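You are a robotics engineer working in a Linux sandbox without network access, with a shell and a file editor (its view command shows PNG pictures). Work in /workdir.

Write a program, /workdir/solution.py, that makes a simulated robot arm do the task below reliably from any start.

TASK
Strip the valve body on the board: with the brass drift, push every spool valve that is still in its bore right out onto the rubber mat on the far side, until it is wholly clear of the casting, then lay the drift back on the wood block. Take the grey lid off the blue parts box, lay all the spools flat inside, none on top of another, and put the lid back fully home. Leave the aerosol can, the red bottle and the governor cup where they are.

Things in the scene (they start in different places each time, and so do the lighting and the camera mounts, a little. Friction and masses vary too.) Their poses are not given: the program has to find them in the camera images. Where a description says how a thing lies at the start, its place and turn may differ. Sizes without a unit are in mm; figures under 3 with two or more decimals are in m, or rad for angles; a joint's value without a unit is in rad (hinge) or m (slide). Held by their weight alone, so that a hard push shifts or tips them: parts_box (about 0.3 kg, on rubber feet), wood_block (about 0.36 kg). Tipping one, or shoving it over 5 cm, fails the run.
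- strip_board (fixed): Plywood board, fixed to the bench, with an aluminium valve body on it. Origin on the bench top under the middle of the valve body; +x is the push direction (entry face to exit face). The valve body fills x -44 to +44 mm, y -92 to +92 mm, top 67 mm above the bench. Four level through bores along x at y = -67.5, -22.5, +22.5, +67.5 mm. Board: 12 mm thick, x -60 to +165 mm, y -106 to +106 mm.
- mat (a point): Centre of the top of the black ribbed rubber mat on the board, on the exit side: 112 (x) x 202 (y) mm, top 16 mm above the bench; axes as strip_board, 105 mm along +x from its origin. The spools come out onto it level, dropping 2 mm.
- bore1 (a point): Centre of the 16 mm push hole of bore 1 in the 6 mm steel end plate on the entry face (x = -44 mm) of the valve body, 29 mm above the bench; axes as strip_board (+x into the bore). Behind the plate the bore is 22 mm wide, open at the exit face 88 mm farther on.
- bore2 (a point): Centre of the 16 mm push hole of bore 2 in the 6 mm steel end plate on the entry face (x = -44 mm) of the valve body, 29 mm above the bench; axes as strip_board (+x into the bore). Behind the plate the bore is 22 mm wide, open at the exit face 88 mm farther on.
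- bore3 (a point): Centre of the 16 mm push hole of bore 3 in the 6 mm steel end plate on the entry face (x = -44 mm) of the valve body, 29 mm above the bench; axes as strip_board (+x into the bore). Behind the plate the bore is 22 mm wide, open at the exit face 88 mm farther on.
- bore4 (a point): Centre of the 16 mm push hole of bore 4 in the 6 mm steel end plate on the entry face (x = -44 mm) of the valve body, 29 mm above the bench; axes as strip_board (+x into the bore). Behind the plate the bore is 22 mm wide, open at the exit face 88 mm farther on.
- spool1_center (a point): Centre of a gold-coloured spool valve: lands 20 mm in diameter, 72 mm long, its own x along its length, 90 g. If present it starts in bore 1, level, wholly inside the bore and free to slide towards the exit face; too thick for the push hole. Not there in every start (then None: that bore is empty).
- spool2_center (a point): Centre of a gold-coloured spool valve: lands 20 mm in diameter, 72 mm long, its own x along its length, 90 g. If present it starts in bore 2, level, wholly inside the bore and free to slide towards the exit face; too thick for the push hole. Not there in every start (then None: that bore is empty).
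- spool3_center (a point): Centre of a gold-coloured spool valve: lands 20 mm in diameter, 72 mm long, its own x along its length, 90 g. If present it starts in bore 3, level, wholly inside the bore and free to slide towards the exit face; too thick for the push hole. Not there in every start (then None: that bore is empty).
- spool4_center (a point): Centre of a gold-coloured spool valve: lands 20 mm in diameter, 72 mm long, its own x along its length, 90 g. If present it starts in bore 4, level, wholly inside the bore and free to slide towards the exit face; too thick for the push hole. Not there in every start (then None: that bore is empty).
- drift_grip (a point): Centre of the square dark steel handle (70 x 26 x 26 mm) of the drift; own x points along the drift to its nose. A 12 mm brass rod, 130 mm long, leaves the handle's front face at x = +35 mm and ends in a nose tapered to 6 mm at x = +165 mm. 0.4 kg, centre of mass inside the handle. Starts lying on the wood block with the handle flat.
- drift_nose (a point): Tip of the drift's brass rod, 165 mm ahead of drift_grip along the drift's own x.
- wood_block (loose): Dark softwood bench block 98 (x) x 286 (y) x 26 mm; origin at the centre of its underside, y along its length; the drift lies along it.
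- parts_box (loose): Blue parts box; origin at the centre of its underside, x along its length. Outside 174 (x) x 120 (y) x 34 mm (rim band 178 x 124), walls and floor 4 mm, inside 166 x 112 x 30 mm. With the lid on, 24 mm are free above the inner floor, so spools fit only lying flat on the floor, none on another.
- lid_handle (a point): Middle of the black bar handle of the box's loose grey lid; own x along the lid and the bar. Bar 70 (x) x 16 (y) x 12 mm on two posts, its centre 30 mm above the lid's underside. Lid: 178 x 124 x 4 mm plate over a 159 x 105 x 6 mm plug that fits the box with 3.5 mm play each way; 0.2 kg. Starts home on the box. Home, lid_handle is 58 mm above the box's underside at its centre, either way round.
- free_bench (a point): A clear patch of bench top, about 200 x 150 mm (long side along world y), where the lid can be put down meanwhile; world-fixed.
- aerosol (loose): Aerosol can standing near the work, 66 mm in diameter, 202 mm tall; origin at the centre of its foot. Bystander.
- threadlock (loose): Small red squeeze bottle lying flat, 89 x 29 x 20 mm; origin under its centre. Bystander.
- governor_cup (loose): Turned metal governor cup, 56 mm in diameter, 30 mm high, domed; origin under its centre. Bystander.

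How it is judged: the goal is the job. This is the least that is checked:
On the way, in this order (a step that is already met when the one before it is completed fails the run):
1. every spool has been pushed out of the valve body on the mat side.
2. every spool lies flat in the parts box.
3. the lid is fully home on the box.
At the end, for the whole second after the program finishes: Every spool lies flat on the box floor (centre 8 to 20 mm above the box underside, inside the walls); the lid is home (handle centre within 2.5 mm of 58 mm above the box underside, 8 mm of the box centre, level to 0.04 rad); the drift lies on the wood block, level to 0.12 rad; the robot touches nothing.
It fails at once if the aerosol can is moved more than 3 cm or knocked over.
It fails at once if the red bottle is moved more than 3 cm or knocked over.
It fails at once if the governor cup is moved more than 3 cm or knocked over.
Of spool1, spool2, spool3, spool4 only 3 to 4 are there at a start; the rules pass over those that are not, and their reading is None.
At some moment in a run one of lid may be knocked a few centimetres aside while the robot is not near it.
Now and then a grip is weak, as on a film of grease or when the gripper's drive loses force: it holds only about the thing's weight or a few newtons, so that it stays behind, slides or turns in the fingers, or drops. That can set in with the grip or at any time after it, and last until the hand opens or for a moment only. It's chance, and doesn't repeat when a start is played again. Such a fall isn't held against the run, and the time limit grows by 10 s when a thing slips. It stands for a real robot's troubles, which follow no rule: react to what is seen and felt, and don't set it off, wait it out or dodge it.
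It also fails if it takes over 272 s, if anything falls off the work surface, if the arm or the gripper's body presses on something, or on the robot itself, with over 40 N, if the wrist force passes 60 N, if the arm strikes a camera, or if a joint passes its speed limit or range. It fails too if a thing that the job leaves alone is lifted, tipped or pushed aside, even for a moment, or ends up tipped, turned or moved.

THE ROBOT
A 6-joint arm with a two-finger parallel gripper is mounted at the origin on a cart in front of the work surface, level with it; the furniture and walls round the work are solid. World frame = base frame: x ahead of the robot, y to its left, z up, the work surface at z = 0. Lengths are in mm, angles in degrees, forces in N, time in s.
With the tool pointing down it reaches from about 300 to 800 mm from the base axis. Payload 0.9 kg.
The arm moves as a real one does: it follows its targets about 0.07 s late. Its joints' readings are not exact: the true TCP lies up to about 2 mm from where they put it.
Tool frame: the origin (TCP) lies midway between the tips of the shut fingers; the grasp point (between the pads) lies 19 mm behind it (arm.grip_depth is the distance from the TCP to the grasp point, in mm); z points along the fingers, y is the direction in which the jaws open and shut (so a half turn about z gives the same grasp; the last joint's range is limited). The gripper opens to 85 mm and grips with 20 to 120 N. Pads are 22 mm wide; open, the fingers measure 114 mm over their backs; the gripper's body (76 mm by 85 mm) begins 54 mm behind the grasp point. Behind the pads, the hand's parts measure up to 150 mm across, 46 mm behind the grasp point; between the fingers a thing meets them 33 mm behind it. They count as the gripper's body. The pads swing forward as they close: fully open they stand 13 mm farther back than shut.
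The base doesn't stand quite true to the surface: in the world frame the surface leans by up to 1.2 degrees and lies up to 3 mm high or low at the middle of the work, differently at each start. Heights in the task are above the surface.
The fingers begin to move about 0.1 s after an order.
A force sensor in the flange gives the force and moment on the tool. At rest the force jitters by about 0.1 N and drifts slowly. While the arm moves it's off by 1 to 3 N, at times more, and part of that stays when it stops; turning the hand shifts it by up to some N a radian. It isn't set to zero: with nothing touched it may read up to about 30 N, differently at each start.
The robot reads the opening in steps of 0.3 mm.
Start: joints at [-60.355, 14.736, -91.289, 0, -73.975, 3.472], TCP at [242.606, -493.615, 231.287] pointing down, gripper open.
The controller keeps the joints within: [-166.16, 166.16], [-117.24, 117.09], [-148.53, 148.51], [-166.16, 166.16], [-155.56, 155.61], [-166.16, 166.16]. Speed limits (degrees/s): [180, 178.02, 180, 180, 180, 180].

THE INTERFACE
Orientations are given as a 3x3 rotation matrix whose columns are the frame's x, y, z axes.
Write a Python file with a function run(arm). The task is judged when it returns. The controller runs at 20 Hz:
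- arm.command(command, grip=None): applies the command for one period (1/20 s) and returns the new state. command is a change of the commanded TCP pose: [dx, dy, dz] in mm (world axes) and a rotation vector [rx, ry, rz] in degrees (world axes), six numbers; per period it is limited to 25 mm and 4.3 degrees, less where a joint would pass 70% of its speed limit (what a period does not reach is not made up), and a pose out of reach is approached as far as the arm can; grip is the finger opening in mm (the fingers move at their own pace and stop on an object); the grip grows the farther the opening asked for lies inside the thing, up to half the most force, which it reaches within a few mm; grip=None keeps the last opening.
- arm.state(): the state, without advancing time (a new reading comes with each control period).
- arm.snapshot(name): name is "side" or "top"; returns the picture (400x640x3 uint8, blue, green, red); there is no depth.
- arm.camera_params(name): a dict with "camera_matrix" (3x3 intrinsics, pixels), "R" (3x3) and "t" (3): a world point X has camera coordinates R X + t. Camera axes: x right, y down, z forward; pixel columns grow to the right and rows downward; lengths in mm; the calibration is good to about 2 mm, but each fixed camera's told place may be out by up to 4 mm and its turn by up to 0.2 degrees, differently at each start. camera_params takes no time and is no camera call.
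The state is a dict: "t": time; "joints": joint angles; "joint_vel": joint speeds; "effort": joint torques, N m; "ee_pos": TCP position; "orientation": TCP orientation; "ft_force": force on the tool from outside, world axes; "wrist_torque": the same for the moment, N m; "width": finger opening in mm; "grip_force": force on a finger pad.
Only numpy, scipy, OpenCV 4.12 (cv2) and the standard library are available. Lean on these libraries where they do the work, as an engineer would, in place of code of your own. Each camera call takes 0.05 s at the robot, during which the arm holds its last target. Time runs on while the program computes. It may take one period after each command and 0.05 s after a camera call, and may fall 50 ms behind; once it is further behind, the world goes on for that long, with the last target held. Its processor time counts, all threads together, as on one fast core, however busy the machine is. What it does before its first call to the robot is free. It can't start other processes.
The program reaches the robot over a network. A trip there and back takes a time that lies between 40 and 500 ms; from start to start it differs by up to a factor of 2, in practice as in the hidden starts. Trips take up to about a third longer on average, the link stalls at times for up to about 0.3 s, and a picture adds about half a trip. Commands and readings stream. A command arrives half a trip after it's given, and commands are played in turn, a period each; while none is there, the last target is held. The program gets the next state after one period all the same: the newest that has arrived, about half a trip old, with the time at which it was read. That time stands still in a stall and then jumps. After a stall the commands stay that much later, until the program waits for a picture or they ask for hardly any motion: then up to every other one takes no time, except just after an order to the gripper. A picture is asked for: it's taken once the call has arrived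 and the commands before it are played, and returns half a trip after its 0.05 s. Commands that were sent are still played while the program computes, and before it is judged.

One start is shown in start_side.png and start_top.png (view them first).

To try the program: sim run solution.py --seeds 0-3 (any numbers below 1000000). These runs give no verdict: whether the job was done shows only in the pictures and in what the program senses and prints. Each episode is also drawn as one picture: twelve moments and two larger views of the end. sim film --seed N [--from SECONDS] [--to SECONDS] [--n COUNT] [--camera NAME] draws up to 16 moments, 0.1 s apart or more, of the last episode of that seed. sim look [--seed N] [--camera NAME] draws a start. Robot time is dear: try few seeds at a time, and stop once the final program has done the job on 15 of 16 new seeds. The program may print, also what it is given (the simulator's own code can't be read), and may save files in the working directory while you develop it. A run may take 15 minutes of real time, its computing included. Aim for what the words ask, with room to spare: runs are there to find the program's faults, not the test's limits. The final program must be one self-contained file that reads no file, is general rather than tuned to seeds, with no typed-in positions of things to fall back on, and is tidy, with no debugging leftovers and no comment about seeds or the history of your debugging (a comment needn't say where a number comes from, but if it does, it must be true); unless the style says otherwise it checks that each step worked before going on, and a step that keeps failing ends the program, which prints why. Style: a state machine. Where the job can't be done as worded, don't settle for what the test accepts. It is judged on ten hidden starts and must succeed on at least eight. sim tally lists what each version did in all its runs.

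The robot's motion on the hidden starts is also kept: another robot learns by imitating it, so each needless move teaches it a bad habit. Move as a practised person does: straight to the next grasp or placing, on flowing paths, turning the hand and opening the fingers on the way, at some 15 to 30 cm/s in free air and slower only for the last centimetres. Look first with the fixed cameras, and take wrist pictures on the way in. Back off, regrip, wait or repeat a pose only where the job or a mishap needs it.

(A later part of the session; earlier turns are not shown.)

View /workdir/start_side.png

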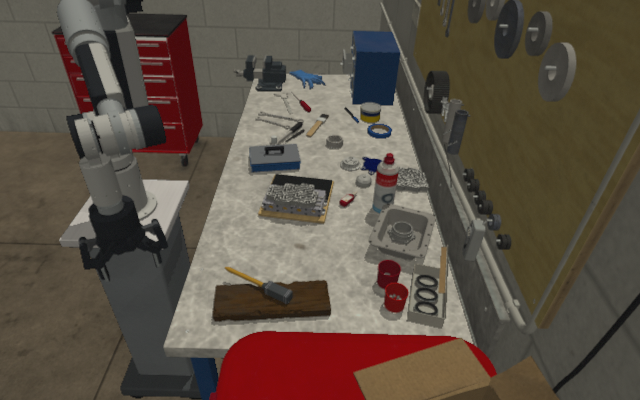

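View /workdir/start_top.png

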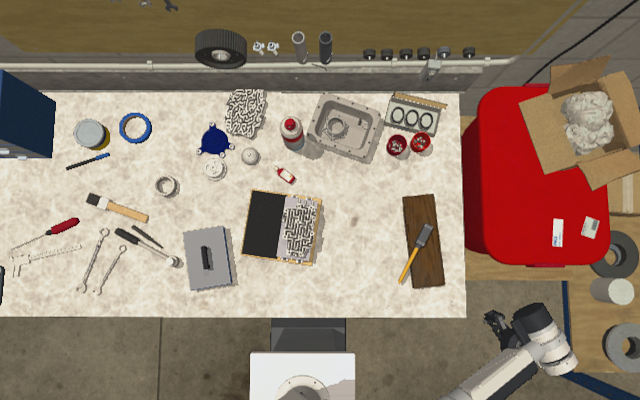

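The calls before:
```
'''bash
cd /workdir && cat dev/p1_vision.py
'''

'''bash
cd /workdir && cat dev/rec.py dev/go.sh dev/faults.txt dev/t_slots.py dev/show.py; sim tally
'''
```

```text
"""Strip a valve body: drift the spools out, box them, close the box.

Lengths are in mm and angles in rad. Things are kept in the bench frame, which is the
world frame leaned and lifted onto the measured work surface.
"""
from collections import Counter, deque, namedtuple

import cv2
import numpy as np
from scipy.optimize import least_squares
from scipy.spatial.distance import cdist
from scipy.spatial.transform import Rotation

cv2.setNumThreads(1)
DEG = np.pi / 180

# Sizes of the things.
BORE_YS = (-67.5, -22.5, 22.5, 67.5)
BORE_Z, ENTRY_X, EXIT_X, BODY_TOP = 29.0, -44.0, 44.0, 67.0
PLATE_X = ENTRY_X + 3                      # middle of the end plate
BOARD_TOP, MAT_TOP, BLOCK_TOP, BOTTLE_TOP = 12.0, 16.0, 26.0, 20.0
NOSE_X, COLLAR_X, ROD_R, HANDLE_R = 165.0, 44.5, 6.0, 13.0
SPOOL_HALF, SPOOL_R = 36.0, 10.0
BOX_FLOOR, BOX_RIM, LID_HOME_Z, BAR_Z = 4.0, 34.0, 28.0, 30.0
REACH = (230.0, 860.0, -600.0, 580.0)      # x and y range that is searched for things


# ---------------------------------------------------------------- geometry

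def frame(x=0.0, y=0.0, z=0.0, yaw=0.0, pitch=0.0, roll=0.0):
    """4x4 pose; a positive pitch dips the frame's x axis."""
    c, s, cp, sp = np.cos(yaw), np.sin(yaw), np.cos(pitch), np.sin(pitch)
    T = np.array([[c * cp, -s, c * sp, x], [s * cp, c, s * sp, y], [-sp, 0, cp, z], [0, 0, 0, 1.0]])
    return T @ twist((0, 0, 0, roll, 0, 0)) if roll else T


def numbers(T):
    """x, y, z, yaw, pitch and roll of a 4x4 pose."""
    return np.r_[T[:3, 3], Rotation.from_matrix(T[:3, :3]).as_euler("ZYX")]


def apply(T, points):
    return np.asarray(points, float) @ T[:3, :3].T + T[:3, 3]


def unit(v):
    return v / np.linalg.norm(v, axis=-1, keepdims=True)


def wrap(angle, period=2 * np.pi):
    return (angle + period / 2) % period - period / 2


def twist(v):
    """4x4 pose from a translation and a rotation vector."""
    T = np.eye(4)
    T[:3, :3], T[:3, 3] = cv2.Rodrigues(np.array(v[3:], float))[0], v[:3]
    return T


# ---------------------------------------------------------------- cameras and pictures

class Camera:
    """Pinhole camera that sees the bench frame."""

    def __init__(self, params):
        self.K = np.array(params["camera_matrix"], float)
        self.told = np.eye(4)
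        self.told[:3, :3], self.told[:3, 3] = params["R"], params["t"]
        self.mount(np.zeros(6), np.eye(4))

    def mount(self, error, bench):
        T = twist(error) @ self.told @ bench
        self.P = self.K @ T[:3]
        self.eye = -T[:3, :3].T @ T[:3, 3]

    def project(self, points):
        h = np.asarray(points, float) @ self.P[:, :3].T + self.P[:, 3]
        return h[..., :2] / h[..., 2:]

    def slide(self, point, z):
        """The point at height z on the same line of sight."""
        point = np.asarray(point[:3], float)
        return self.eye + (point - self.eye) * (z - self.eye[2]) / (point[2] - self.eye[2])

    def plan(self, image, z, area, step):
        """The image as a map of the plane at height z: columns along x, rows along y."""
        x0, x1, y0, y1 = area
        H = self.P @ np.array([[step, 0, x0], [0, step, y0], [0, 0, z], [0, 0, 1.0]])
        size = (int((x1 - x0) / step) + 1, int((y1 - y0) / step) + 1)
        return cv2.warpPerspective(image, H, size, flags=cv2.INTER_LINEAR | cv2.WARP_INVERSE_MAP,
                                   borderMode=cv2.BORDER_REPLICATE)


class Picture:
    """Colour channels of one image, scaled so that the bare bench is neutral with brightness 1."""

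    def __init__(self, camera, image, white=None):
        self.camera = camera
        image = image.astype(np.float32) - 8
        if white is None:
            pixels = camera.plan(image, 0, REACH, 8).reshape(-1, 3)
            level = pixels.sum(axis=1)
            low, high = np.percentile(level, (55, 85))
            white = pixels[(level >= low) & (level <= high)].mean(axis=0)
        self.white = white
        b, g, r = cv2.split(image / white)
        grey, yellow = (b + g + r) / 3, np.minimum(r, 1.3 * g) - b
        self.channels = {"grey": grey, "yellow": yellow, "blue": b - r, "red": r - np.maximum(g, b),
                         "gold": np.clip((yellow - 0.12 - 0.25 * grey) / 0.1, 0, 1),
                         # Squaring undoes the camera's gamma, which would shift edges towards their dark side.
                         "light": grey ** 2, "warm light": ((g + r) / 2) ** 2}

    def plan(self, channel, z, area, step):
        return self.camera.plan(self.channels[channel], z, area, step)

    def sample(self, channel, pixels):
        pixels = np.atleast_2d(pixels).astype(np.float32)
        grid = pixels.reshape(-1, pixels.shape[-2], 2)
        values = cv2.remap(self.channels[channel], grid, None, cv2.INTER_LINEAR, borderMode=cv2.BORDER_REPLICATE)
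        return values.reshape(pixels.shape[:-1])

    def at(self, channel, points):
        return self.sample(channel, self.camera.project(points))


# ---------------------------------------------------------------- coarse search

def around(point, radius):
    return (point[0] - radius, point[0] + radius, point[1] - radius, point[1] + radius)


def stencil(parts, yaw, step, half):
    """Kernel that takes the weighted means over rectangles (x0, x1, y0, y1, weight)."""
    kernel = np.zeros((2 * half + 1, 2 * half + 1), np.float32)
    turn = frame(yaw=yaw)[:2, :2]
    for x0, x1, y0, y1, weight in parts:
        corners = np.array([(x0, y0), (x1, y0), (x1, y1), (x0, y1)]) @ turn.T / step + half
        mask = np.zeros(kernel.shape, np.uint8)
        cv2.fillConvexPoly(mask, np.round(corners * 16).astype(np.int32), 1, shift=4)
        kernel += mask * np.float32(weight / max(cv2.countNonZero(mask), 1))
    return kernel


def match(layers, area, step, yaws):
    """Best score and its yaw for every cell; layers are pairs of a map and its stencil parts."""
    half = int(max(np.hypot(max(-p[0], p[1]), max(-p[2], p[3])) for _, parts in layers for p in parts) / step) + 2
    scores = np.array([sum(cv2.filter2D(plan, -1, stencil(parts, yaw, step, half), borderType=cv2.BORDER_CONSTANT)
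                           for plan, parts in layers) for yaw in yaws])
    return scores.max(axis=0), np.asarray(yaws)[scores.argmax(axis=0)]


def search(layers, area, step, yaws):
    """x, y, yaw and score of the best match."""
    score, yaw = match(layers, area, step, yaws)
    row, col = np.unravel_index(score.argmax(), score.shape)
    return area[0] + col * step, area[2] + row * step, yaw[row, col], score[row, col]


def paint(plan, area, step, T, rectangle, value):
    """Fill a rectangle (x0, x1, y0, y1) of the frame T on a map."""
    x0, x1, y0, y1 = rectangle
    corners = apply(T, [(x0, y0, 0), (x1, y0, 0), (x1, y1, 0), (x0, y1, 0)])[:, :2] - (area[0], area[2])
    cv2.fillConvexPoly(plan, np.round(corners / step * 16).astype(np.int32), value, shift=4)


def ring(hx, hy, inner, outer, weight):
    """Stencil parts for a band round a rectangle, from inner to outer mm outside it."""
    w = weight / 4
    return [(hx + inner, hx + outer, -hy, hy, w), (-hx - outer, -hx - inner, -hy, hy, w),
            (-hx, hx, hy + inner, hy + outer, w), (-hx, hx, -hy - outer, -hy - inner, w)]


def half_turn(step_deg):
    return np.arange(0, 180, step_deg) * DEG


# ---------------------------------------------------------------- edge fitting

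# A model edge from a to b; the channel rises by sign towards out. A radius makes it the
# outline of a cylinder round a-b.
Edge = namedtuple("Edge", "a b out channel sign radius", defaults=(0.0,))
# Measured edge: model points, and the image lines (normal . pixel = offset) they lie on.
Trace = namedtuple("Trace", "camera points normal offsets")


def trace_edge(picture, T, edge, span):
    """Measure one model edge within span pixels of where pose T puts it; None if it is not seen."""
    camera = picture.camera
    a, b, out = (np.array(v, float) for v in (edge.a, edge.b, edge.out))
    if edge.radius:
        side = unit(np.cross(b - a, apply(np.linalg.inv(T), camera.eye) - a))
        out = side if out[1] * (side[1] + side[2]) > 0 else -side
        a, b = a + edge.radius * out, b + edge.radius * out
    ua, ub, uo = camera.project(apply(T, [a, b, a + out]))
    length = np.linalg.norm(ub - ua)
    normal = np.array([ua[1] - ub[1], ub[0] - ua[0]]) / length
    normal *= np.sign(normal @ (uo - ua))
    along = np.linspace(0, 1, max(int(length), 3))
    across = np.arange(-span - 0.5, span + 0.51, 0.25)
    profile = picture.sample(edge.channel, (ua + along[:, None] * (ub - ua))[:, None] + across[:, None] * normal)
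    profile = cv2.GaussianBlur(profile, (7, 1), 1.5)
    rise = (profile[:, 4:] - profile[:, :-4]) * edge.sign if edge.sign else np.abs(profile[:, 4:] - profile[:, :-4])
    across = across[2:-2]
    peak = (rise * np.exp(-0.5 * (across / span) ** 2)).argmax(axis=1)
    height = rise[np.arange(len(peak)), peak]
    weight = np.clip(rise - 0.5 * height[:, None], 0, None) * (np.abs(across - across[peak][:, None]) < 1.3)
    found = (weight @ across) / (weight.sum(axis=1) + 1e-9)
    strong = height > 0.03
    if strong.mean() < 0.4:
        return None
    line = np.array([0.0, np.median(found[strong])])
    for tolerance in (max(1.0, span / 2), 0.9, 0.7):
        good = strong & (np.abs(found - np.polyval(line, along)) < tolerance)
        if good.sum() < max(3, 0.35 * len(along)):
            return None
        line = np.polyfit(along[good], found[good], 1) if length > 8 else np.array([0.0, found[good].mean()])
    at = along[good].mean() + along[good].std() * np.array([-1.0, 1.0])
    return Trace(camera, a + at[:, None] * (b - a), normal, normal @ ua + np.polyval(line, at))


def trace(pictures, model, T, span):
    """Measure a model's edges; model(eye) lists them for a camera at eye in the thing's frame."""
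    traces = [trace_edge(picture, T, edge, span) for picture in pictures
              for edge in model(apply(np.linalg.inv(T), picture.camera.eye))]
    return [t for t in traces if t is not None]


def misfit(traces, T):
    """Distances in pixels between the model's edges at pose T and the measured ones."""
    return np.concatenate([t.camera.project(apply(T, t.points)) @ t.normal - t.offsets for t in traces] or [[]])


def fit(pictures, model, pose, free, spans=(3.5, 2.0)):
    """Refine the free entries of pose (x, y, z, yaw, pitch). Returns the pose and its traces."""
    pose, free = np.array(pose, float), list(free)
    scale = np.array([1, 1, 1, 0.01, 0.01])[free]
    for span in spans:
        traces = trace(pictures, model, frame(*pose), span)

        def moved(change):
            new = pose.copy()
            new[free] += change * scale
            return new

        result = least_squares(lambda v: np.r_[misfit(traces, frame(*moved(v))), 0.01 * v], np.zeros(len(free)),
                               loss="soft_l1", f_scale=0.3, xtol=1e-3, ftol=1e-3, max_nfev=12)
        pose = moved(result.x)
    return pose, traces


ON_PLANE = (0, 1, 3)


def outline(eye, x0, x1, y0, y1, z0, z1, channel, sign):
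    """The four outline edges (+x, -x, +y, -y) of a slab as seen from eye."""
    edges = []
    for x, out in ((x1, 1), (x0, -1)):
        z = z0 if (eye[0] - x) * out > 0 else z1
        edges.append(Edge((x, y0 + 6, z), (x, y1 - 6, z), (out, 0, 0), channel, sign))
    for y, out in ((y1, 1), (y0, -1)):
        z = z0 if (eye[1] - y) * out > 0 else z1
        edges.append(Edge((x0 + 6, y, z), (x1 - 6, y, z), (0, out, 0), channel, sign))
    return edges


def overhead(eye):
    return eye[2] > 1.5 * np.hypot(eye[0], eye[1])


def board_model(eye):
    mat = outline(eye, 49 if overhead(eye) else 105, 161, -101, 101, BOARD_TOP, MAT_TOP, "warm light", 1)
    if overhead(eye):
        front = outline(eye, -60, 165, -106, 106, 0, BOARD_TOP, "yellow", -1)[1]
    else:
        front = Edge((ENTRY_X, -80, BOARD_TOP), (ENTRY_X, 80, BOARD_TOP), (-1, 0, 0), "yellow", 1)
    return [mat[0], mat[2], mat[3], front]


def block_model(eye):
    return outline(eye, -49, 49, -143, 143, 0, BLOCK_TOP, "light", 1)


def lid_model(eye):
    """In the lid's frame, whose origin is under the plug."""
    plate = outline(eye, -89, 89, -62, 62, 6, 10, "light", 0)
    bar = outline(eye, -35, 35, -8, 8, BAR_Z - 6, BAR_Z + 6, "light", 1)
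    return plate + bar if overhead(eye) else plate


def shut_lid_model(eye):
    """The edges of the lid that the box under it leaves crisp."""
    far = 2 if eye[1] < 0 else 3
    bar = outline(eye, -35, 35, -8, 8, BAR_Z - 6, BAR_Z + 6, "light", 1)
    plate = outline(eye, -89, 89, -62, 62, 6, 10, "light", 1)
    ends = outline(eye, -89, 89, -62, 62, 6, 10, "light", 0)[:2]
    return [plate[far]] + bar[:2] + ([bar[far]] + ends if overhead(eye) else [])


def box_model(eye):
    rim = outline(eye, -89, 89, -62, 62, BOX_RIM - 6, BOX_RIM, "blue", -1)
    wall = outline(eye, -87, 87, -60, 60, 0, BOX_RIM, "blue", -1)

    def lean(edge):
        """How far out the edge looks from the camera."""
        a = np.array(edge.a)
        return (eye + (a - eye) * eye[2] / (eye[2] - a[2])) @ edge.out

    return [max(pair, key=lean) for pair in zip(rim, wall)]


def spool_model(eye):
    ends = [Edge((s * SPOOL_HALF, -5, 0), (s * SPOOL_HALF, 5, 0), (s, 0, 0), "yellow", -1) for s in (1, -1)]
    return ends + [Edge((x - 5, 0, 0), (x + 5, 0, 0), (0, s, 0), "yellow", -1, SPOOL_R)
                   for x in (-28, 0, 28) for s in (1, -1)]


def drift_model(eye):
    start, end = (COLLAR_X + 6, 0, 0), (NOSE_X - 24, 0, 0)
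    tip = NOSE_X + 1.5                     # the bright nose bleeds into the dark block
    return [Edge(start, end, (0, 1, 0), "yellow", -1, ROD_R), Edge(start, end, (0, -1, 0), "yellow", -1, ROD_R),
            Edge((COLLAR_X, -3, 2), (COLLAR_X, 3, 2), (-1, 0, 0), "yellow", -1),
            Edge((tip, -1.5, 0), (tip, 1.5, 0), (1, 0, 0), "yellow", -1)]


# ---------------------------------------------------------------- finding the things

def darkness(picture, z, area, step):
    return np.clip((0.75 - picture.plan("grey", z, area, step)) / 0.35, 0, 1)


def find_board(top):
    """The dark, colourless mat, with the busy top of the casting on one of its long sides."""
    step = 5
    colour = sum(np.abs(top.plan(c, MAT_TOP, REACH, step)) for c in ("yellow", "blue", "red"))
    rubber = darkness(top, MAT_TOP, REACH, step) * np.clip(1.6 - 4 * colour, 0, 1)
    x, y, yaw, score = search([(rubber, [(-52, 52, -97, 97, 1)] + ring(55, 101, 4, 14, -1))], REACH, step, half_turn(4))
    patch = np.mgrid[-140:-70:3, -70:70:3, 60:61].reshape(3, -1).T
    yaw = max((yaw, yaw - np.pi), key=lambda a: np.abs(np.diff(top.at("grey", apply(frame(x, y, 0, a), patch)))).mean())
    origin = apply(frame(x, y, 0, yaw), (-105, 0, 0))
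    return fit([top], board_model, (*origin, yaw, 0), ON_PLANE)[0] if score > 0.4 else None


def find_block(top):
    step = 5
    brown = darkness(top, BLOCK_TOP, REACH, step) * np.clip(top.plan("yellow", BLOCK_TOP, REACH, step) / 0.06, 0, 1)
    dark = darkness(top, BLOCK_TOP, REACH, step)
    inside = [(-46, 46, -140, 140, 1)]
    x, y, yaw, score = search([(brown, inside), (dark, ring(49, 143, 4, 12, -0.7))], REACH, step, half_turn(4))
    return fit([top], block_model, (x, y, 0, yaw, 0), ON_PLANE)[0] if score > 0.25 else None


def find_lid(top, z, area):
    """A black bar in the middle of an even grey plate; z is the height of the lid's underside."""
    step = 4
    grey = top.plan("grey", z + 10, area, step)
    slope = np.clip(np.hypot(*np.gradient(grey)) / 0.06, 0, 1)
    bar = np.log(np.clip(top.plan("grey", z + BAR_Z + 4, area, step), 0.22, 0.7))
    layers = [(slope, ring(89, 62, -1.5, 1.5, 1) + ring(62, 36, 0, 16, -1)),
              (bar, [(-32, 32, -5, 5, -1)] + ring(35, 8, 10, 24, 1))]
    x, y, yaw, score = search(layers, area, step, half_turn(5))
    pose, traces = fit([top], lid_model, (x, y, z, yaw, 0), ON_PLANE)
    return pose if score > 0.9 and (np.abs(misfit(traces, frame(*pose))) < 2).sum() >= 12 else None


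def find_drift(top, z, area):
    """The yellow rod, with the handle beyond its blunt end; z is the height of its axis."""
    step = 3
    yellow = np.clip(top.plan("yellow", z, area, step), -0.1, 0.6)
    rod = [(-56, 56, -3, 3, 1), (-60, 60, 10, 16, -0.35), (-60, 60, -16, -10, -0.35),
           (66, 76, -4, 4, -0.15), (-76, -66, -4, 4, -0.15)]
    x, y, yaw, score = search([(yellow, rod)], area, step, half_turn(4))
    patch = np.mgrid[-128:-78:3, -8:9:4, 10:11].reshape(3, -1).T

    def steel(heading):
        points = apply(frame(x, y, z, heading), patch)
        return -np.median(top.at("yellow", points)) - 0.5 * max(np.median(top.at("grey", points)) - 0.6, 0)

    yaw = max((yaw, yaw - np.pi), key=steel)
    grip = apply(frame(x, y, z, yaw), (-(COLLAR_X + NOSE_X) / 2, 0, 0))
    return fit([top], drift_model, (*grip, yaw, 0), ON_PLANE)[0] if score > 0.12 else None


def find_box(top, area):
    """The open box."""
    step = 4
    blue = np.clip(top.plan("blue", BOX_RIM / 2, area, step) / 0.15, 0, 1)
    x, y, yaw, score = search([(blue, ring(89, 62, -12, -2, 1) + ring(89, 62, 4, 12, -1))], area, step, half_turn(4))
    return fit([top], box_model, (x, y, 0, yaw, 0), ON_PLANE)[0] if score > 0.4 else None


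def find_fallen_drift(top, side, support):
    """The drift wherever it has come to lie: the side view gives the heights of the rod's ends."""
    pose = find_drift(top, BLOCK_TOP, REACH)
    if pose is None or top.at("gold", apply(frame(*pose), [(x, 0, 0) for x in range(50, 156, 3)])).mean() < 0.85:
        return None
    heights = np.arange(4.0, 100.0, 2.0)
    collars, noses = (np.array([top.camera.slide(apply(frame(*pose), (x, 0, 0)), z) for z in heights])
                      for x in (COLLAR_X, NOSE_X))
    share = np.r_[np.linspace(0.05, 0.9, 18), -0.1, -0.05, 1.05, 1.1][:, None]
    rods = collars[:, None, None] * (1 - share) + noses[None, :, None] * share
    score = side.at("yellow", rods) @ np.r_[[1 / 18] * 18, [-0.15] * 4]
    i, j = np.unravel_index(score.argmax(), score.shape)
    flat = support(*top.camera.slide(pose, heights[i])[:2]) + HANDLE_R
    if max(abs(heights[i] - flat), abs(heights[j] - flat)) < 7:
        return frame(*fit([top], drift_model, (*top.camera.slide(pose, flat), pose[3], 0), ON_PLANE)[0])
    axis = unit(noses[j] - collars[i])
    grip = collars[i] - COLLAR_X * axis
    return frame(*grip[:2], max(grip[2], flat), np.arctan2(axis[1], axis[0]), -np.arcsin(axis[2]))


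def find_drift_in_bore(top, board, y):
    """The drift left hanging in the bore at y, where only its handle and some of its rod show."""
    def patch(x0, x1, half_width, z):
        return np.mgrid[x0:x1:3, -half_width:half_width + 1:half_width, z:z + 1].reshape(3, -1).T

    best = (0.6, None)
    for yaw in np.arange(-5, 5.1) * DEG:
        for depth in np.arange(4.0, 122.0, 2.0):
            sag = min(np.arcsin(14 / (200 - depth)), 8 / depth)
            T = board @ frame(PLATE_X, y, BORE_Z - 2, yaw, -sag) @ frame(depth - NOSE_X)
            handle, rod, behind = (apply(T, patch(*p)) for p in ((-32, 40, 8, 13), (46, 56, 2, 0), (-50, -39, 8, 0)))
            score = (top.at("gold", rod).mean() - 2 * top.at("gold", handle).mean()
                     + 0.5 * (top.at("grey", behind).mean() - top.at("grey", handle).mean()))
            best = max(best, (score, T), key=lambda b: b[0])
    return best[1]


def find_spools(top, area, height_at):
    """Poses of the spools lying in area, plainest first; height_at gives a spool's axis height at a place."""
    step, z = 2, 20
    gold = top.plan("gold", z, area, step)
    lands = [(x - 7, x + 7, -8, 8, 0.25) for x in (-28, 0, 28)] + [(-34, 34, -4, 4, 0.25)]
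    shape = lands + ring(SPOOL_HALF, SPOOL_R, 2, 5, -0.4)
    solid = cv2.morphologyEx((gold > 0.5).astype(np.uint8), cv2.MORPH_OPEN, np.ones((4, 4), np.uint8))
    found = []
    for col, row, width, height, cells in cv2.connectedComponentsWithStats(solid)[2][1:]:
        col, row = max(col - 8, 0), max(row - 8, 0)
        patch = gold[row:row + height + 16, col:col + width + 16].copy()
        corner = (area[0] + col * step, None, area[2] + row * step, None)
        for _ in range(min(int(cells * step ** 2 / 900), 4)):
            x, y, yaw, score = search([(patch, shape)], corner, step, half_turn(5))
            if score < 0.5:
                break
            paint(patch, corner, step, frame(x, y, 0, yaw), (-SPOOL_HALF, SPOOL_HALF, -SPOOL_R, SPOOL_R), 0.2)
            centre = top.camera.slide((x, y, z), height_at(x, y))
            found.append((score, fit([top], spool_model, (*centre, yaw, 0), ON_PLANE, (1.5,))[0]))
    return [pose for _, pose in sorted(found, key=lambda f: -f[0])]


def find_bottle(top):
    """Points of the red bottle, and of anything else that is as red."""
    rows, cols = np.nonzero(cv2.blur(top.plan("red", BOTTLE_TOP / 2, REACH, 3), (2, 2)) > 0.22)
    return np.c_[REACH[0] + 3 * cols, REACH[2] + 3 * rows, np.full(len(rows), BOTTLE_TOP)]


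def find_parking(top, taken, box):
    """Pose for the lid on bare bench, near the box.

    The wrist sticks out to the robot's left, so a place to the right of the box stays in view.
    """
    step, area = 4, (REACH[0] - 30, *REACH[1:])
    grey = top.plan("grey", 0, area, step)
    colour = np.max([np.abs(top.plan(c, 0, area, step)) for c in ("yellow", "blue", "red")], axis=0)
    bright = cv2.morphologyEx(((grey > 0.75) & (colour < 0.2)).astype(np.uint8), cv2.MORPH_OPEN, np.ones((7, 7), np.uint8))
    _, labels, stats, _ = cv2.connectedComponentsWithStats(bright)
    large = np.isin(labels, 1 + np.flatnonzero(stats[1:, cv2.CC_STAT_AREA] > 1500))
    free = np.zeros(grey.shape, np.uint8)
    cv2.fillConvexPoly(free, cv2.convexHull(cv2.findNonZero(large.astype(np.uint8))), 1)
    # Shadows are broad and colourless; things show colour, black or fine dark lines.
    lines = cv2.morphologyEx(grey, cv2.MORPH_BLACKHAT, cv2.getStructuringElement(cv2.MORPH_ELLIPSE, (7, 7)))
    free[(lines > 0.22) | (colour > 0.22) | (grey < 0.25)] = 0
    free[cv2.dilate(top.plan("red", 0, area, step), np.ones((19, 19), np.uint8)) > 0.25] = 0
    free[[0, -1]] = free[:, [0, -1]] = 0
    for T, rectangle in taken:
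        paint(free, area, step, T, rectangle, 0)
    room = cv2.distanceTransform(free, cv2.DIST_L2, 5) * step
    ys, xs = np.mgrid[:grey.shape[0], :grey.shape[1]] * step + np.array([area[2], area[0]])[:, None, None]
    hidden = np.clip(np.arctan2(ys, xs) - np.arctan2(box[1], box[0]) + 25 * DEG, 0, None)
    cost = np.hypot(xs - box[0], ys - box[1]) + 1500 * hidden + 1e4 * (np.abs(np.hypot(xs, ys) - 440) > 120)
    best = []
    for yaw in half_turn(15):
        footprint = (stencil([(-89, 89, -62, 62, 1)], yaw, step, 28) > 0).astype(np.uint8)
        gap = cv2.erode(room, footprint)
        score = np.where(gap > 4, 14 * np.minimum(gap, 26) - cost - 40 * abs(wrap(yaw - box[3], np.pi)), -1e4)
        best.append((score.max(), xs.flat[score.argmax()], ys.flat[score.argmax()], yaw))
    score, x, y, yaw = max(best)
    return np.array([x, y, 0, yaw, 0]) if score > -5e3 else None


def nose_error(top, drift):
    """How far the nose of the drift is from where the pose drift puts it, in that frame; None if it is not there."""
    xs, ys = np.arange(NOSE_X - 46, NOSE_X + 15, 0.5), np.arange(-20, 20.1, 0.5)
    grid = apply(drift, np.stack(np.meshgrid(xs, ys, [0.0], indexing="ij"), axis=-1)[:, :, 0])
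    count, labels, stats, _ = cv2.connectedComponentsWithStats((top.at("gold", grid) > 0.5).astype(np.uint8))
    if count < 2:
        return None
    rod = labels == 1 + stats[1:, cv2.CC_STAT_AREA].argmax()
    widths = rod.sum(axis=1) * 0.5
    whole = (widths > 7) & (widths < 17)
    if whole.sum() < 16 or widths[-1]:
        return None
    # The thin tip fades out just short of its true end.
    return np.array([xs[widths > 0][-1] + 1 - NOSE_X, np.median((rod[whole] @ ys) / rod[whole].sum(axis=1)), 0])


def lid_is_at(side, lid):
    """The lid's bar shows dark from end to end where the pose lid puts it."""
    bar = side.at("grey", apply(lid, [(x, 0, BAR_Z + 2) for x in range(-26, 27, 4)]))
    plate = side.at("grey", apply(lid, [(x, y, 10) for x in (-70, 70) for y in (-45, 0, 45)]))
    return (bar < 0.75 * np.median(plate)).all()


def spool_rear(top, board, y):
    """How far along the board the spool from the bore at y ends, going by its front; None if none shows."""
    lane = np.mgrid[EXIT_X + 8:158:1, y - 6:y + 7:3, MAT_TOP + SPOOL_R:MAT_TOP + SPOOL_R + 1]
    lane = apply(board, np.moveaxis(lane[..., 0], 0, -1))
    gold = np.flatnonzero(top.at("gold", lane).mean(axis=1) > 0.4)
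    return EXIT_X + 8 + gold[-1] - 2 * SPOOL_HALF if len(gold) > 8 else None


def gold_in_bores(side, board):
    """How much gold shows through each push hole."""
    hole = np.mgrid[ENTRY_X:ENTRY_X + 1, -5:6:2, BORE_Z - 5:BORE_Z + 6:2].reshape(3, -1).T
    plate = np.mgrid[ENTRY_X:ENTRY_X + 1, -80:81:2, BORE_Z:BORE_Z + 1].reshape(3, -1).T
    level = np.percentile(side.at("yellow", apply(frame(*board), plate)), 30)
    return np.array([np.percentile(side.at("yellow", apply(frame(*board), hole + (0, y, 0))), 85) - level
                     for y in BORE_YS])


class Survey:
    """Joint fit of both camera mounts, the lean of the bench and the things that stand on it."""

    PRIOR = np.r_[[2.0] * 3, [0.1 * DEG] * 3, [2.0] * 3, [0.1 * DEG] * 3, 2.0, 0.7 * DEG, 0.7 * DEG]
    MIDDLE = np.array([530.0, 0.0, 0.0])

    def __init__(self, cameras):
        self.cameras = cameras
        self.errors = np.zeros(15)
        self.bench = np.eye(4)
        self.poses, self.traces = {}, {}
        self.touches = []

    def _mount(self, errors):
        e = errors * self.PRIOR
        self.bench = twist(np.r_[self.MIDDLE[:2], e[12], e[13], e[14], 0]) @ frame(*-self.MIDDLE)
        self.cameras["top"].mount(e[:6], self.bench)
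        self.cameras["side"].mount(e[6:12], self.bench)

    def solve(self):
        names = list(self.poses)

        def poses(v):
            return {name: self.poses[name] + np.array([dx, dy, 0, 0.01 * turn, 0])
                    for name, (dx, dy, turn) in zip(names, v[15:].reshape(-1, 3))}

        def residuals(v):
            self._mount(v[:15])
            edges = np.concatenate([misfit(self.traces[n], frame(*p)) for n, p in poses(v).items()]) / 0.25
            edges = edges / (1 + (edges / 2) ** 2) ** 0.25
            touches = [(apply(np.linalg.inv(self.bench), point)[2] - z) / 0.5 for point, z in self.touches]
            return np.r_[edges, touches, v[:15], 0.01 * v[15:]]

        start = np.r_[self.errors, np.zeros(3 * len(names))]
        v = least_squares(residuals, start, method="lm", diff_step=None, xtol=1e-3, ftol=1e-3).x
        self.errors, self.poses = v[:15], poses(v)
        self._mount(self.errors)
```

```text
import pickle,traceback,time
exec(open('/workdir/solution.py').read())
_run=run
class Rec:
    def __init__(s,arm): s.a=arm; s.rows=[]; s.shots=[]; s.grip_depth=arm.grip_depth; s.job=None; s.last=None; s.seen={}; s.pending=False; s.faults=eval(open('/workdir/dev/faults.txt').read()).get(int(abs(arm.camera_params('top')['t'][1])*1000),[]); s.tag=''
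    def state(s): return s.a.state()
    def camera_params(s,n): return s.a.camera_params(n)
    def snapshot(s,n):
        im=s.a.snapshot(n); s.shots.append((s.a.state()['t'],s.tag,n,im,s.a.state())); return im
    def command(s,c,grip=None):
        if s.tag!=s.last or s.job.fresh: s.n=0; s.seen[s.tag]=s.seen.get(s.tag,0)+1; s.last=s.tag; s.job.fresh=False
        s.n+=1
        if grip is not None: s.g=grip
        for tag,nth,at,dur,w in s.faults:
            if tag==s.tag and s.seen[tag]==nth and at<=s.n<=at+dur: grip=w if s.n<at+dur else s.g; s.pending=s.n<at+dur
        if s.pending and grip is None: grip=s.g; s.pending=False
        st=s.a.command(c,grip=grip); s.rows.append((s.tag,np.array(c),grip,st)); return st
def run(arm):
    r=Rec(arm); job=Job(r); marks=[]; r.job=job
    np.set_printoptions(precision=1,suppress=True,linewidth=200)
    if 'HOOK' in globals(): HOOK(job,r)
    try:
        state=job.look_round; line=[]
        while state is not None:
            r.tag=state.__name__; line.append('%s@%.1f'%(r.tag,job.hand.state['t']))
            marks.append((len(r.rows),r.tag,{k:pickle.loads(pickle.dumps(v)) for k,v in vars(job).items() if k not in('arm','hand','survey','cameras')},job.survey.bench.copy(),job.hand.offset.copy(),job.survey.errors.copy()))
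            job.fresh=True; state=state()
            if len(marks)>60: break
        print('DONE'); h=job.hand; r.tag='dev'
        h.move([Via(frame(250,420,230,numbers(h.pose)[3]))]); top=job.picture('top'); job.picture('side')
        p,_=fit([top],shut_lid_model,numbers(lifted(job.box,28))[:5],ON_PLANE); print('FINAL lid',local(job.box,p),wrap(p[3]-numbers(job.box)[3])/DEG)
    except BaseException: print(traceback.format_exc()[-900:])
    print(' '.join(line)); print('offset',job.hand.offset,'give',job.give)
    key=int(abs(arm.camera_params('top')['t'][1])*1000)
    print('key',key)
    pickle.dump(dict(rows=r.rows,shots=r.shots,marks=marks,p={n:arm.camera_params(n) for n in('top','side')}),open('/workdir/data/run_%d.pkl'%key,'wb'))
#!/bin/bash
cd /workdir; sim run ${2:-dev/rec.py} --seeds $1 | tee dev/last.log
python3 - <<'P'
import re,os
t=open('/workdir/dev/last.log').read()
for blk in re.split(r'(?=^seed \d+:)',t,flags=re.M):
    m=re.match(r'seed (\d+):',blk); k=re.search(r'key (\d+)',blk)
    if m and k and os.path.exists(f'/workdir/data/run_{k[1]}.pkl'): os.replace(f'/workdir/data/run_{k[1]}.pkl',f'/workdir/data/r{m[1]}.pkl')
P
{600325: [('push_spool', 2, 55, 4, 40)], 596164: [('aim_drift', 1, 28, 4, 40), ('close_box', 1, 25, 4, 30)], 592467: [('push_spool', 1, 24, 4, 40), ('box_spool', 2, 22, 3, 30)], 606470: [('return_drift', 1, 32, 4, 40), ('box_spool', 1, 14, 3, 30), ('park_lid', 1, 20, 4, 30)]}exec(open('dev/show.py').read().split("if __name__")[0])
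for s in sys.argv[1:]:
    L=load(s); M=L['marks']; i=[i for i,m in enumerate(M) if m[1]=='close_box'][0]
    box=M[i][2]['box']; box=box if box[0,0]>0 else box@HALF_TURN
    f=lambda S:np.array(sorted([np.r_[local(box,p)[:2],wrap(p[3]-numbers(box)[3]-np.pi/2,np.pi)/DEG] for p in S],key=lambda v:-v[0]))
    print(s,'planned',f(M[i-1][2]['boxed'])[:,0],'seen',*f(M[i][2]['boxed']))
import sys,pickle,numpy as np,cv2
exec(open('/workdir/solution.py').read())
np.set_printoptions(precision=1,suppress=True,linewidth=220)
def load(s): return pickle.load(open(f'/workdir/data/r{s}.pkl','rb'))
def plot(s,t0=0,t1=1e9,out='pics/a.png'):
    L=load(s); R=L['rows']; t=np.array([r[3]['t'] for r in R]); P=np.array([r[3]['ee_pos'] for r in R]); F=np.array([r[3]['ft_force'] for r in R]); F=F-F[:5].mean(0)
    W=np.array([(r[3]['width'],r[3]['grip_force']) for r in R]); V=np.linalg.norm([r[1][:3] for r in R],axis=1)*20
    k=(t>=t0)&(t<=t1); a,b=t[k][0],t[k][-1]; im=np.full((1000,1900,3),255,np.uint8); X=lambda t:((t-a)/(b-a)*1850+40)
    for j,(Y,lo,hi,step) in enumerate(((P[:,2:],0,160,20),(F,-20,20,5),(W,0,70,10),(V[:,None],0,300,50))):
        y=lambda v:250*(j+1)-10-(np.clip(v,lo,hi)-lo)/(hi-lo)*230
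        for g in range(lo,hi+1,step): cv2.line(im,(40,int(y(g))),(1900,int(y(g))),(225,)*3); cv2.putText(im,str(g),(0,int(y(g))+4),0,.4,0)
        for c in range(Y.shape[1]): cv2.polylines(im,[np.c_[X(t[k]),y(Y[k,c])].astype(np.int32)],False,[(0,0,220),(0,150,0),(220,0,0)][c])
    for n,m in enumerate(L['marks']):
        if m[0]<len(t): x=int(X(t[m[0]])); cv2.line(im,(x,0),(x,1000),(170,)*3); cv2.putText(im,m[1]+' %.1f'%t[m[0]],(x,12+14*(n%2)),0,.4,0)
    cv2.imwrite(out,im)
def shots(s,sel=None,out='pics/b.png',z=1.4):
    L=load(s); T=[]
    for i,(t,tag,n,im,st) in enumerate(L['shots']):
        if sel and i not in sel: continue
        a=cv2.resize(im[100:340,130:480] if n=='top' else im[110:350,130:480],None,fx=z,fy=z,interpolation=cv2.INTER_CUBIC); cv2.putText(a,'%d %s %.1f'%(i,tag,t),(4,18),0,.6,(255,0,0),2); T.append(a)
    c=int(5.7/z); T+=[T[0]*0]*(-len(T)%c); cv2.imwrite(out,np.vstack([np.hstack(T[i:i+c]) for i in range(0,len(T),c)]))
if __name__=='__main__': plot(sys.argv[1],*map(float,sys.argv[2:4])); shots(sys.argv[1])
version 1, dev/probe.py: 2 runs, on seeds 0-1; peak wrist force 0 N, highest fall 0 mm, largest shift of a thing to be left alone 0 mm
version 2, dev/probe.py: 16 runs, on seeds 0-15; peak wrist force 0 N, highest fall 0 mm, largest shift of a thing to be left alone 0 mm
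version 3, dev/exp1.py: 1 runs, on seeds 1; peak wrist force 21 N, highest fall 0 mm, largest shift of a thing to be left alone 0 mm
version 4, dev/exp2.py: 1 runs, on seeds 0; peak wrist force 43 N, highest fall 0 mm, largest shift of a thing to be left alone 0 mm
version 5, dev/rec.py: 4 runs, on seeds 0-2; peak wrist force 61 N, highest fall 0 mm, largest shift of a thing to be left alone 0 mm
version 6, dev/rec.py: 1 runs, on seeds 0; peak wrist force 54 N, highest fall 0 mm, largest shift of a thing to be left alone 0 mm
version 7, dev/rec.py: 6 runs, on seeds 2-7; peak wrist force 28 N, highest fall 3 mm, largest shift of a thing to be left alone 0 mm
version 8, dev/rec.py: 4 runs, on seeds 8-11; peak wrist force 60 N, highest fall 60 mm, largest shift of a thing to be left alone 0 mm
The program as it stands hasn't run.
```

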